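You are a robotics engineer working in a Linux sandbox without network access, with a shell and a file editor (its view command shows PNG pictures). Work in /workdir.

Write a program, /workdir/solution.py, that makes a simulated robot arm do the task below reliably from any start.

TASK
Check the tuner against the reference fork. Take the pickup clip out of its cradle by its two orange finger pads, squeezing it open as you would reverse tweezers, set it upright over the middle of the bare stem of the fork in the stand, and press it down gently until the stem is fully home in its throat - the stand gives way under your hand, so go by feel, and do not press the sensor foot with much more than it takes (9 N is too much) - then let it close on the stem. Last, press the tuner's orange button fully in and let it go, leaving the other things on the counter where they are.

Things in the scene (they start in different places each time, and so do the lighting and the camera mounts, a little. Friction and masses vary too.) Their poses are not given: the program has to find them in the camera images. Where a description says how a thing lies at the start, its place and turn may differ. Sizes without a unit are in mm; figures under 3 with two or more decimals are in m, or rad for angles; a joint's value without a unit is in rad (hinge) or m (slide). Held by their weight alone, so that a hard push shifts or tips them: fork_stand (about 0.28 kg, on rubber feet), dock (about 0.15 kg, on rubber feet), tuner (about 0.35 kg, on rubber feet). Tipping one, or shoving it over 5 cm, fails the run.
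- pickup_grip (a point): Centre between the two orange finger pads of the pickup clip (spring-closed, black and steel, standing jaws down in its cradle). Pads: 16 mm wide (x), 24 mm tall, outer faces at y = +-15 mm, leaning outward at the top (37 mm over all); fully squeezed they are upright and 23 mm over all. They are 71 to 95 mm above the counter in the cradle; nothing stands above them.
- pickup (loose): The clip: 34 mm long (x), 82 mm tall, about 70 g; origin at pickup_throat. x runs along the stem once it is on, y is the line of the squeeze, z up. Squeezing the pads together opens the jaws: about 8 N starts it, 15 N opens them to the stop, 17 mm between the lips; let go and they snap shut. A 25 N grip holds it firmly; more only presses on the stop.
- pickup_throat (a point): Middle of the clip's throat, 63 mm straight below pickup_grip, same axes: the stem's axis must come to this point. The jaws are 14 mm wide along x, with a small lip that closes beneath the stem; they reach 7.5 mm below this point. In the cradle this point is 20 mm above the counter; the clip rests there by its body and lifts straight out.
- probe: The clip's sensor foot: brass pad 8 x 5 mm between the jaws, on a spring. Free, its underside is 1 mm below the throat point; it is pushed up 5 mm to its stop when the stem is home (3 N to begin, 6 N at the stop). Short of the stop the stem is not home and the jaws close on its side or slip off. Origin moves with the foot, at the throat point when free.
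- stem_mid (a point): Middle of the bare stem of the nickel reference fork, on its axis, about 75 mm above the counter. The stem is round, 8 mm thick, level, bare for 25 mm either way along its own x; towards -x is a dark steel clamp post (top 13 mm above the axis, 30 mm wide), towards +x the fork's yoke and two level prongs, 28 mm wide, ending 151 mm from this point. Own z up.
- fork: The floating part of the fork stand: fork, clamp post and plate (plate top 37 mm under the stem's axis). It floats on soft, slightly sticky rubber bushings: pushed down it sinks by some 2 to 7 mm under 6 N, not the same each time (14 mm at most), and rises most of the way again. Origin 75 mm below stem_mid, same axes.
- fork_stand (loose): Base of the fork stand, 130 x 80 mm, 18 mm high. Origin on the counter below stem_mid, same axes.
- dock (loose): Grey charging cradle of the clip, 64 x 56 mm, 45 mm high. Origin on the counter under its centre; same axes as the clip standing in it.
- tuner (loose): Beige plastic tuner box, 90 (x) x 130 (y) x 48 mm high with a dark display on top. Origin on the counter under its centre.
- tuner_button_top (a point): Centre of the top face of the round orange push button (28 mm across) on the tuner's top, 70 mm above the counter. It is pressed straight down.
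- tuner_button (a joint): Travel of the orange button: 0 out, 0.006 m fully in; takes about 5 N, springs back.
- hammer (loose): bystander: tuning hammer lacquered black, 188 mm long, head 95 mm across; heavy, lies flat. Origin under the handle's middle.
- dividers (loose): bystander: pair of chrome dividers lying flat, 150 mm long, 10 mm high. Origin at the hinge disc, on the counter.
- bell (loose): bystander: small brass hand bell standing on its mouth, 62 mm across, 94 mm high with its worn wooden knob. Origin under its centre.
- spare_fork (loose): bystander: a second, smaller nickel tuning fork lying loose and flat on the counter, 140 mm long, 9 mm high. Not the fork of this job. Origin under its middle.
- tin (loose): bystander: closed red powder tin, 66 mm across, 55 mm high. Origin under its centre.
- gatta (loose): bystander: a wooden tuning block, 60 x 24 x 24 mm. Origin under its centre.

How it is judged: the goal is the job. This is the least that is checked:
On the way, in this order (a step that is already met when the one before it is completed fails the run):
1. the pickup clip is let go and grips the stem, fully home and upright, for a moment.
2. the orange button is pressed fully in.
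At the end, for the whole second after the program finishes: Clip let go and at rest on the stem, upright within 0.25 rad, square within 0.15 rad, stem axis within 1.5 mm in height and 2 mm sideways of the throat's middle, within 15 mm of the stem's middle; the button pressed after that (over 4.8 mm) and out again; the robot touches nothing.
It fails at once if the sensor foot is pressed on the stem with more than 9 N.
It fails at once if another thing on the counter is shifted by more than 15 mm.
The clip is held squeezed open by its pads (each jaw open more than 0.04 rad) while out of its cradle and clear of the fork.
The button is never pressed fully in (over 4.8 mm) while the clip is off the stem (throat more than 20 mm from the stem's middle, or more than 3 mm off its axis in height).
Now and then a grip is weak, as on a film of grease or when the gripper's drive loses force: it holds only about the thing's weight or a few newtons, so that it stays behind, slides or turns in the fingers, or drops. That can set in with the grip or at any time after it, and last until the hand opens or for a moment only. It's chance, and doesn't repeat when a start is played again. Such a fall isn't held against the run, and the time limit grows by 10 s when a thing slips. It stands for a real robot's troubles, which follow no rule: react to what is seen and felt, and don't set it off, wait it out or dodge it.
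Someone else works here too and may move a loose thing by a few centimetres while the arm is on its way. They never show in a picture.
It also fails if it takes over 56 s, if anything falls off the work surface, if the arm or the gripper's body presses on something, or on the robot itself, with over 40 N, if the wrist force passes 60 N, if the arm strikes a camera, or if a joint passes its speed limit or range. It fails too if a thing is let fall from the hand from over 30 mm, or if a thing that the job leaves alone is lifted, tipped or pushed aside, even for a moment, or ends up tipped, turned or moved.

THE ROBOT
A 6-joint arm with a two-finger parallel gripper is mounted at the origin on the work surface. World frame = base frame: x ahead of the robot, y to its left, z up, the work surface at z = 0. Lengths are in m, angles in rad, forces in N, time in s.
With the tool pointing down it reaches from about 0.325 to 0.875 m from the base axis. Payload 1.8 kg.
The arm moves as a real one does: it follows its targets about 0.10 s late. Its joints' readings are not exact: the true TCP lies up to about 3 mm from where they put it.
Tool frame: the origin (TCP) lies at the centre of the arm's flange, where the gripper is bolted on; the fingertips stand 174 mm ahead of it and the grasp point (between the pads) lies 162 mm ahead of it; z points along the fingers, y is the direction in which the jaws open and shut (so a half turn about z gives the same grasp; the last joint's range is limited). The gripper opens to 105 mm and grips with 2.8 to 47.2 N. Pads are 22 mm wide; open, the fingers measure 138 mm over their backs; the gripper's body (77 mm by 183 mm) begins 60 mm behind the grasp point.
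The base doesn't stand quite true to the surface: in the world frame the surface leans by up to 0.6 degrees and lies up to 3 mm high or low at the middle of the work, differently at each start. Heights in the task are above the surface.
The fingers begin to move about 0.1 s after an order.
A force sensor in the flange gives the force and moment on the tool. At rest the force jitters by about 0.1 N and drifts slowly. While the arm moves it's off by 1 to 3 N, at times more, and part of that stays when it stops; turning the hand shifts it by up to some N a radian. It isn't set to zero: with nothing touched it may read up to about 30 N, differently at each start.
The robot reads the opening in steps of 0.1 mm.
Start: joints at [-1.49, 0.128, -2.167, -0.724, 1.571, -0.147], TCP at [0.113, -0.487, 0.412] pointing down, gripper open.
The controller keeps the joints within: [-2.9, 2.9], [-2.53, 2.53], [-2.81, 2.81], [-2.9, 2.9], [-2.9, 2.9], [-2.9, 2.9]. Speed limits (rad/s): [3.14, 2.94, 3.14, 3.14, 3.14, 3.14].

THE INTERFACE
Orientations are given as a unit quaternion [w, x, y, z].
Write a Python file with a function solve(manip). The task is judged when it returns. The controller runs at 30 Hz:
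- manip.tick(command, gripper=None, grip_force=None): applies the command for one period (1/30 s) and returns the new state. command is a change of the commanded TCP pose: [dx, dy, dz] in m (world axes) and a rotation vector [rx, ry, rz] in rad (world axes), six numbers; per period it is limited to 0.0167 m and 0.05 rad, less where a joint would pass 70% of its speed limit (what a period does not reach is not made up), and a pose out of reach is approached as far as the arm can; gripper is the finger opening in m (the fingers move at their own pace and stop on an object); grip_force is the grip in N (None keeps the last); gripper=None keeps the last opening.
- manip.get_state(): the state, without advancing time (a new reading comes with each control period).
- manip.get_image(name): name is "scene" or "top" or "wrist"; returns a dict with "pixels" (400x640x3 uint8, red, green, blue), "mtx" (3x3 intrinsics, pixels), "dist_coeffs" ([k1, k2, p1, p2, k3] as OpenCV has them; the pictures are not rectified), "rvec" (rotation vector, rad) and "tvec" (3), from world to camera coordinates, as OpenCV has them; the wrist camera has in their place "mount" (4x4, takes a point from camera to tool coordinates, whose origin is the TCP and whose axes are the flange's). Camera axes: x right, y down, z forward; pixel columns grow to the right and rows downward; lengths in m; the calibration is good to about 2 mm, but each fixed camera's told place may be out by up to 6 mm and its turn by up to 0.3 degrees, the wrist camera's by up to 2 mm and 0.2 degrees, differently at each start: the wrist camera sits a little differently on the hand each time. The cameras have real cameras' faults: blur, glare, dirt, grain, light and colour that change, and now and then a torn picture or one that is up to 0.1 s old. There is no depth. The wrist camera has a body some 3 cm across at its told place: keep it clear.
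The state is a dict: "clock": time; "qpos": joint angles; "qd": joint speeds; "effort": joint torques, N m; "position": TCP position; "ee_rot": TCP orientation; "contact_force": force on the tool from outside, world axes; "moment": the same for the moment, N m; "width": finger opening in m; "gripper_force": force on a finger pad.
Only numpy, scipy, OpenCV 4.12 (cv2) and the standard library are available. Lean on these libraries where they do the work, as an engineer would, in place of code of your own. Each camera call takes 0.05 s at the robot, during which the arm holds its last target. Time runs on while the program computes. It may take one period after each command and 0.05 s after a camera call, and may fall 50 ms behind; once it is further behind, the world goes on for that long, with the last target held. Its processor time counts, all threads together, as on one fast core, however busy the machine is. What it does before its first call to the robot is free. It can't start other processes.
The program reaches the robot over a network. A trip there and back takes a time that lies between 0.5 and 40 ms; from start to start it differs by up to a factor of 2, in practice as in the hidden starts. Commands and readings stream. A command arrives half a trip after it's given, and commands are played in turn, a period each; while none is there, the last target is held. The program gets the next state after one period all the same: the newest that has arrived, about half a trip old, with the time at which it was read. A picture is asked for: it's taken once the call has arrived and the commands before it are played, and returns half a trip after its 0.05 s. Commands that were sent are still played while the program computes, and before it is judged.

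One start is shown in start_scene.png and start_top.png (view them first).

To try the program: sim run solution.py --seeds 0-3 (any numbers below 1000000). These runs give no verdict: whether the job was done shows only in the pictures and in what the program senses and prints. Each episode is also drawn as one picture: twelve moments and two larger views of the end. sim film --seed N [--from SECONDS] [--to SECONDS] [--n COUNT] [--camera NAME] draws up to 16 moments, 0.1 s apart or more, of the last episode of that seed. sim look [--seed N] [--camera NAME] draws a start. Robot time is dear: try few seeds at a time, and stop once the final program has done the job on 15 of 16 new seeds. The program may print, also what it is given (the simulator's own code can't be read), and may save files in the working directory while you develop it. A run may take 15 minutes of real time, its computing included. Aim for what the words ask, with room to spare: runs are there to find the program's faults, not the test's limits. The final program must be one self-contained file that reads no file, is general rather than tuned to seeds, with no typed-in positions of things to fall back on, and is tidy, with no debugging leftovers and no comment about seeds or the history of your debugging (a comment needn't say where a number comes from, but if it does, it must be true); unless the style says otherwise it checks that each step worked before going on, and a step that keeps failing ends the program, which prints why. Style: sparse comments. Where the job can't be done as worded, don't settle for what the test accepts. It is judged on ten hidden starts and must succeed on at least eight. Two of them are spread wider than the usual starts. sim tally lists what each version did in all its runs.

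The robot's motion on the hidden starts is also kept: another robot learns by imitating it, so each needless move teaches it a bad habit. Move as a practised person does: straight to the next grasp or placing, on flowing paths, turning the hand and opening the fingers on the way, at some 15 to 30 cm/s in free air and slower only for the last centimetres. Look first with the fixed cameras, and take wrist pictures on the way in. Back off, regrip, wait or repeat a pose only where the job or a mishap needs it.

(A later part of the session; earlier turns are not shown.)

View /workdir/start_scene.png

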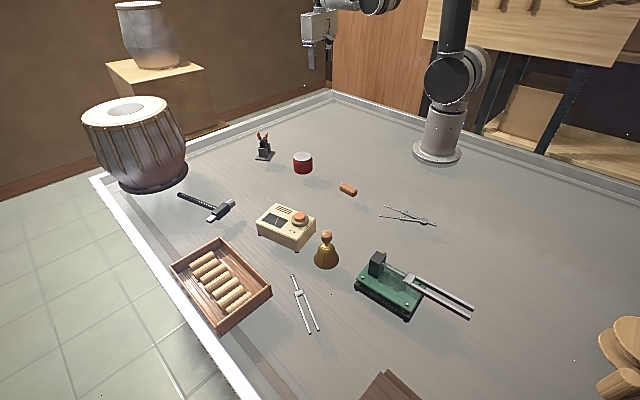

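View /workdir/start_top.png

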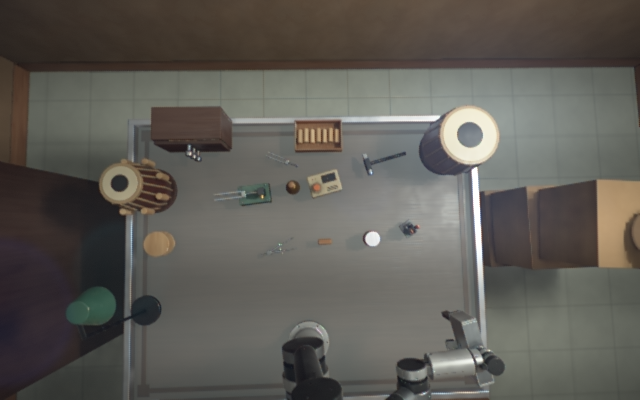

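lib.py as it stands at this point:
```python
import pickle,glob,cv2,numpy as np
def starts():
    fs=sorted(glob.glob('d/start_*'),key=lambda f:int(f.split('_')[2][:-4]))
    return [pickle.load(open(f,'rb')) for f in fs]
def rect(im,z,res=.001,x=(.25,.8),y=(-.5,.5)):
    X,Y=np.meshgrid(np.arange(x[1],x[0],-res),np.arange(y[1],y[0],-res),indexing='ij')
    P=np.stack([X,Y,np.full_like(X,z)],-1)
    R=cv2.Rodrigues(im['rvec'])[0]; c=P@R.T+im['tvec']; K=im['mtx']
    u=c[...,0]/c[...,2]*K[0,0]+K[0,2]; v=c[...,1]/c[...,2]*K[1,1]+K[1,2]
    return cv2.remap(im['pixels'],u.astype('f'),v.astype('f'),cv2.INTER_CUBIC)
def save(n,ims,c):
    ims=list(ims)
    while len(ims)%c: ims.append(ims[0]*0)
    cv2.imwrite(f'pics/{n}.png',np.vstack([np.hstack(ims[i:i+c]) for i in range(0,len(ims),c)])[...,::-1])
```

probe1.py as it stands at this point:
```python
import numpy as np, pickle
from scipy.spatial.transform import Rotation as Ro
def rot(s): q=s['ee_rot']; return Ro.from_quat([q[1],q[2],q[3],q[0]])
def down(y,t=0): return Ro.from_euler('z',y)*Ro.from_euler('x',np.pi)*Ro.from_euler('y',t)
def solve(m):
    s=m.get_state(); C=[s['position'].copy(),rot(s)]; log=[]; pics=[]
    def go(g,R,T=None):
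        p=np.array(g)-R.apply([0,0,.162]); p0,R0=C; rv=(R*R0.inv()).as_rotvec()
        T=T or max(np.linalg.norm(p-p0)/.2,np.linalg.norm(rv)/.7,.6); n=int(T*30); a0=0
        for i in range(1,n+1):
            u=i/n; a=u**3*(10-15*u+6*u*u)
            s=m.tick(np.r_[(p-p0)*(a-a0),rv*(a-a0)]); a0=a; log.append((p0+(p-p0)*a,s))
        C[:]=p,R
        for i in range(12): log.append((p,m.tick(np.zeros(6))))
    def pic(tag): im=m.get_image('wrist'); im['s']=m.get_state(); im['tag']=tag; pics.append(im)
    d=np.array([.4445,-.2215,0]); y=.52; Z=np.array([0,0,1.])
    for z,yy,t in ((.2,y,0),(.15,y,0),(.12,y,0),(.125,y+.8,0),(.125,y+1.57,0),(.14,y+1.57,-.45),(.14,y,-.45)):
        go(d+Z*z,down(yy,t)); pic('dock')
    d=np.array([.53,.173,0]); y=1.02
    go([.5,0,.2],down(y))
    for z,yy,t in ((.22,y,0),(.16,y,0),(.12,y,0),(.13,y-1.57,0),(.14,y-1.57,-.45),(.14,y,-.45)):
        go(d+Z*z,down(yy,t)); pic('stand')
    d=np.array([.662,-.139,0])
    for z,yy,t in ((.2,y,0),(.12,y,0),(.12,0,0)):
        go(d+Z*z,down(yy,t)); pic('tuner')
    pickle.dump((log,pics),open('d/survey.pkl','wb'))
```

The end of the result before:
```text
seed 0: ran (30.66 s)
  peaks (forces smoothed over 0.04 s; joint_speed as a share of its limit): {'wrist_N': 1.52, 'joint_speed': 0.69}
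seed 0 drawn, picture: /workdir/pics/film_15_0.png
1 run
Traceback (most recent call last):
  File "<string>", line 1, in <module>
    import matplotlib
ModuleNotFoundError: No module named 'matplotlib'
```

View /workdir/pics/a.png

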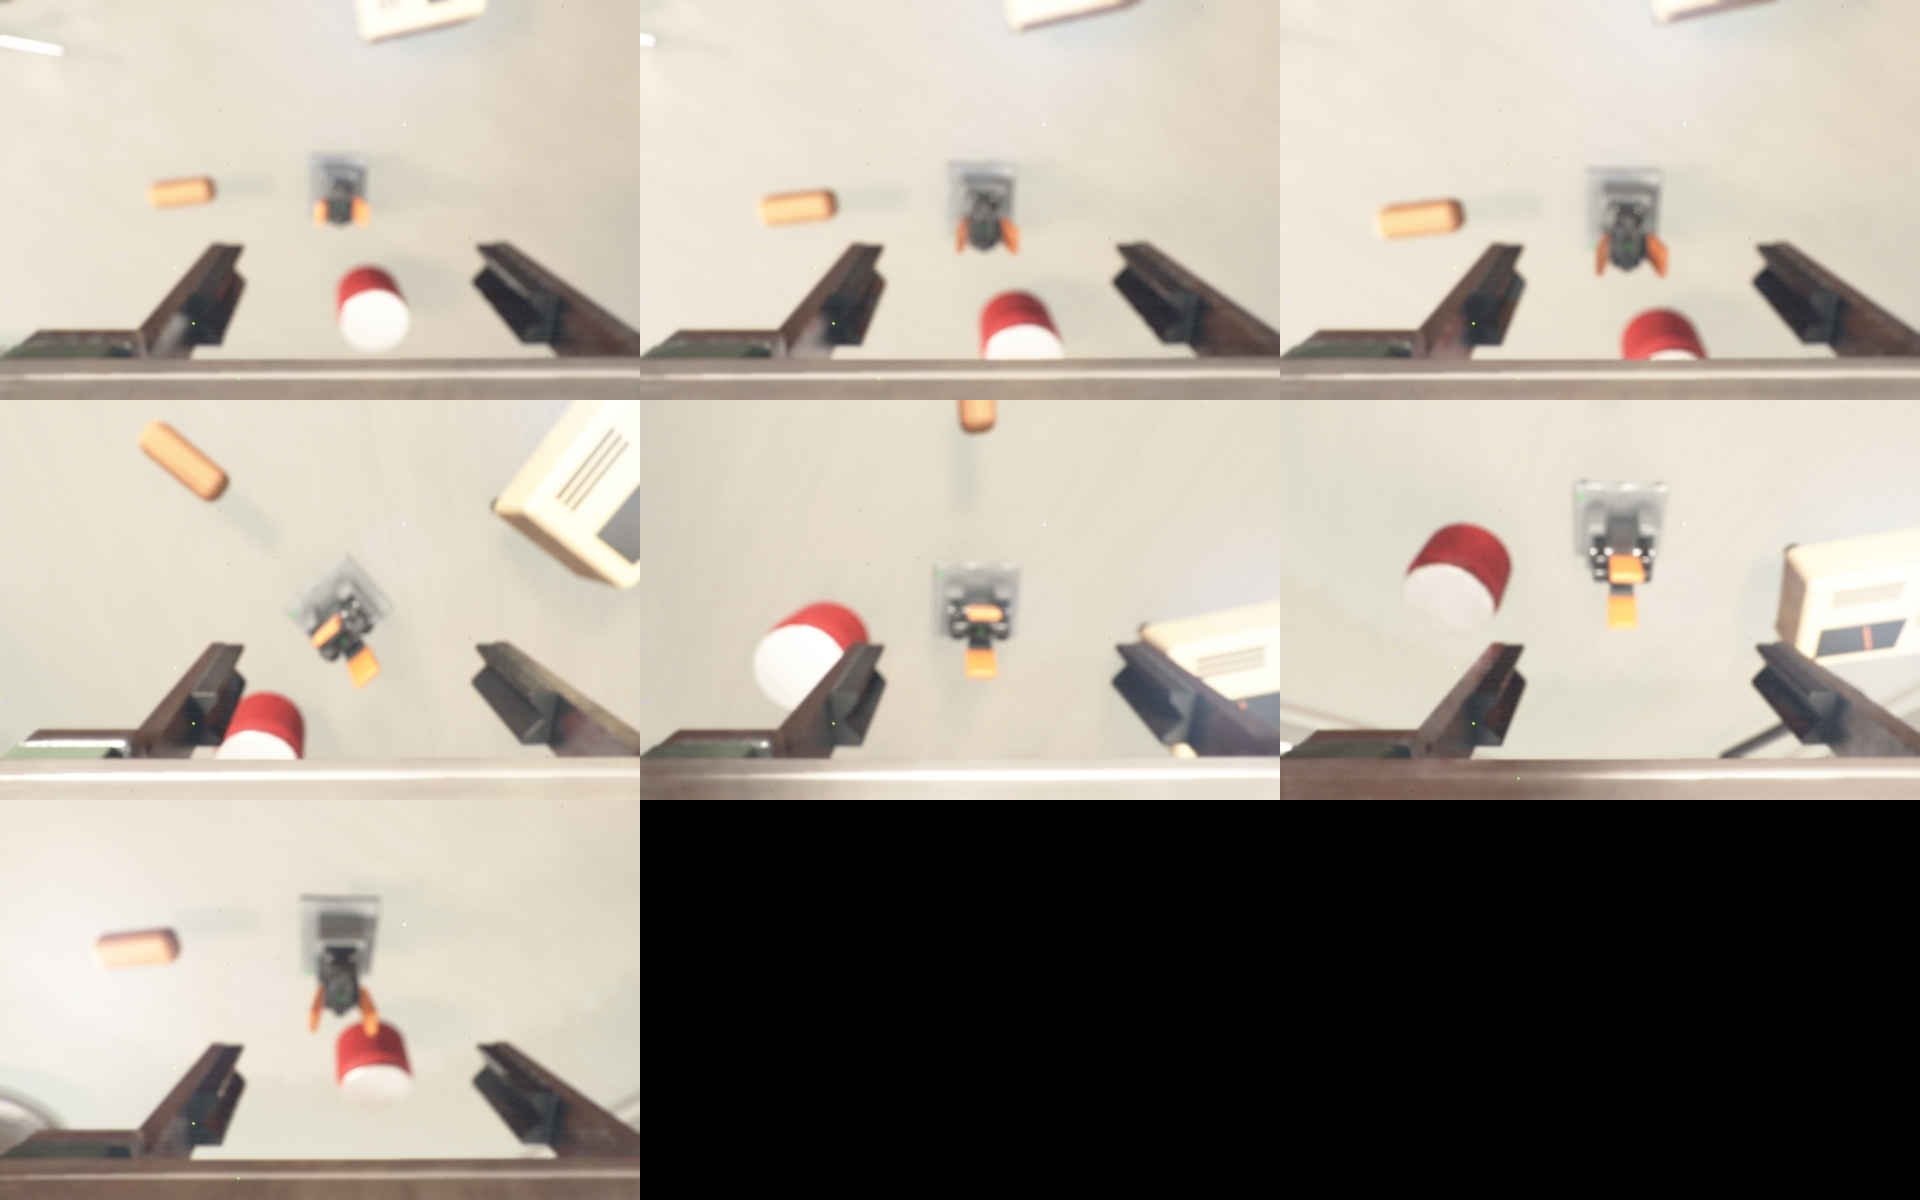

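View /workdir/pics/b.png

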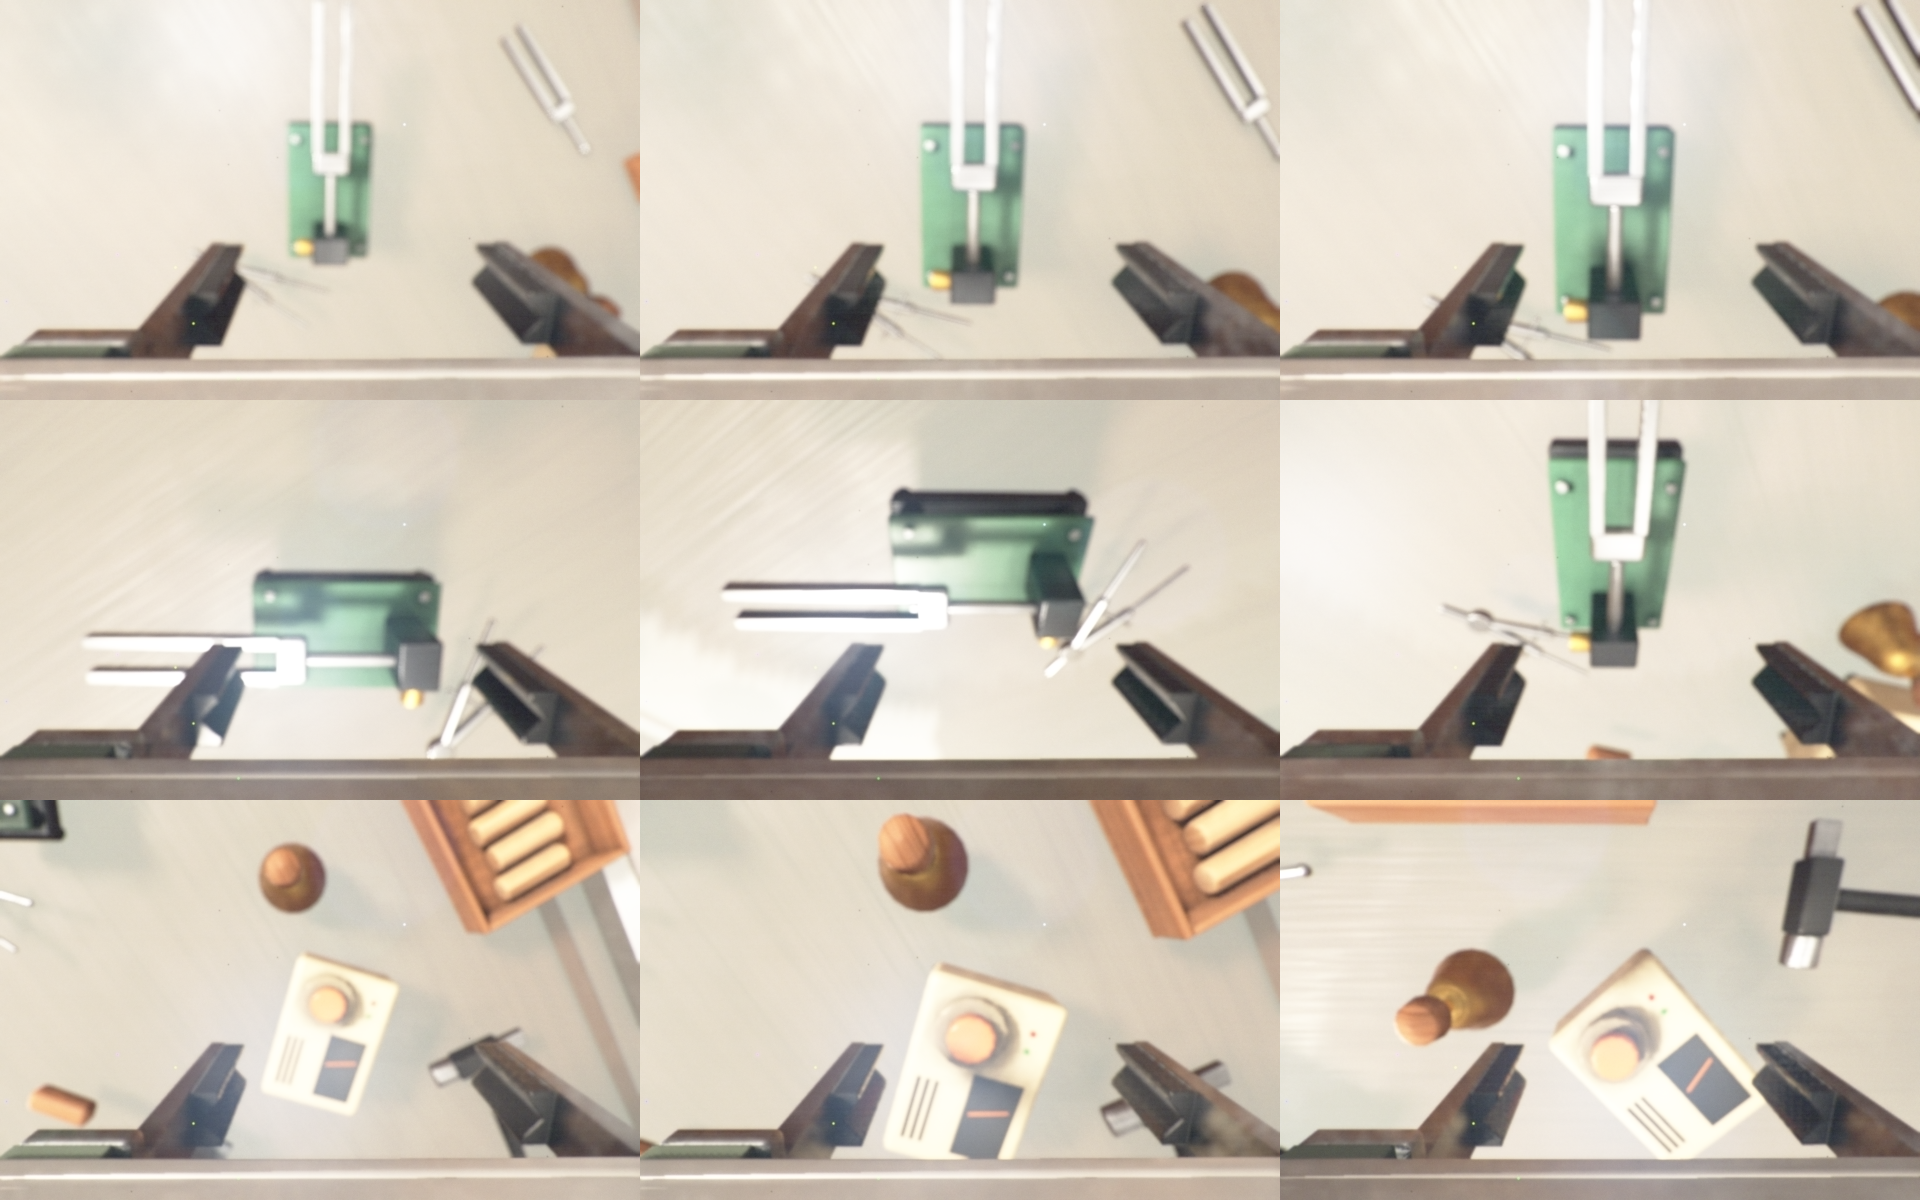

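```bash
cd /workdir; cat >> lib.py <<'E'
def plot(name,t,groups,W=1800,H=260):
    out=[];cols=[(220,0,0),(0,150,0),(0,0,255),(0,0,0),(200,0,200),(0,170,170)]
    t=np.asarray(t)
    for lab,Y in groups:
        Y=np.asarray(Y,float).reshape(len(t),-1); im=np.full((H,W,3),255,np.uint8)
        lo,hi=Y.min(),Y.max()+1e-9
        fx=lambda x:60+(x-t.min())/(np.ptp(t))*(W-70); fy=lambda y:H-15-(y-lo)/(hi-lo)*(H-30)
        for v in np.linspace(lo,hi,7):
            cv2.line(im,(60,int(fy(v))),(W,int(fy(v))),(220,)*3); cv2.putText(im,'%.2f'%v,(0,int(fy(v))),0,.4,(0,0,0))
        for v in np.linspace(t.min(),t.max(),21):
            cv2.line(im,(int(fx(v)),0),(int(fx(v)),H),(220,)*3); cv2.putText(im,'%.2f'%v,(int(fx(v)),H-2),0,.4,(0,0,0))
        for k in range(Y.shape[1]): cv2.polylines(im,[(np.c_[fx(t),fy(Y[:,k])]*8).astype(np.int32)],False,cols[k%6],1,cv2.LINE_AA,3)
        cv2.putText(im,lab,(70,15),0,.6,(0,0,0)); out.append(im)
    save(name,out,1)
E
python3 -c "
from lib import *
log,p=pickle.load(open('d/survey.pkl','rb'))
save('a',[cv2.resize(i['pixels'][y:y+160,275:405],None,fx=5,fy=5,interpolation=cv2.INTER_CUBIC) for i,y in zip(p[1:7],(130,140,140,140,75,85))],3)
g=lambda k:np.array([s[k] for c,s in log]); c=np.array([c for c,s in log])
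plot('b',g('clock'),[('pos',g('position')),('err mm',np.clip((g('position')-c)*1e3,-2,2)),('F',g('contact_force')-g('contact_force')[0]),('Fz',g('contact_force')[:,2]),('M',g('moment')),('qd',g('qd'))])
"
```

View /workdir/pics/a.png

View /workdir/pics/b.png

View /workdir/pics/film_15_0.png

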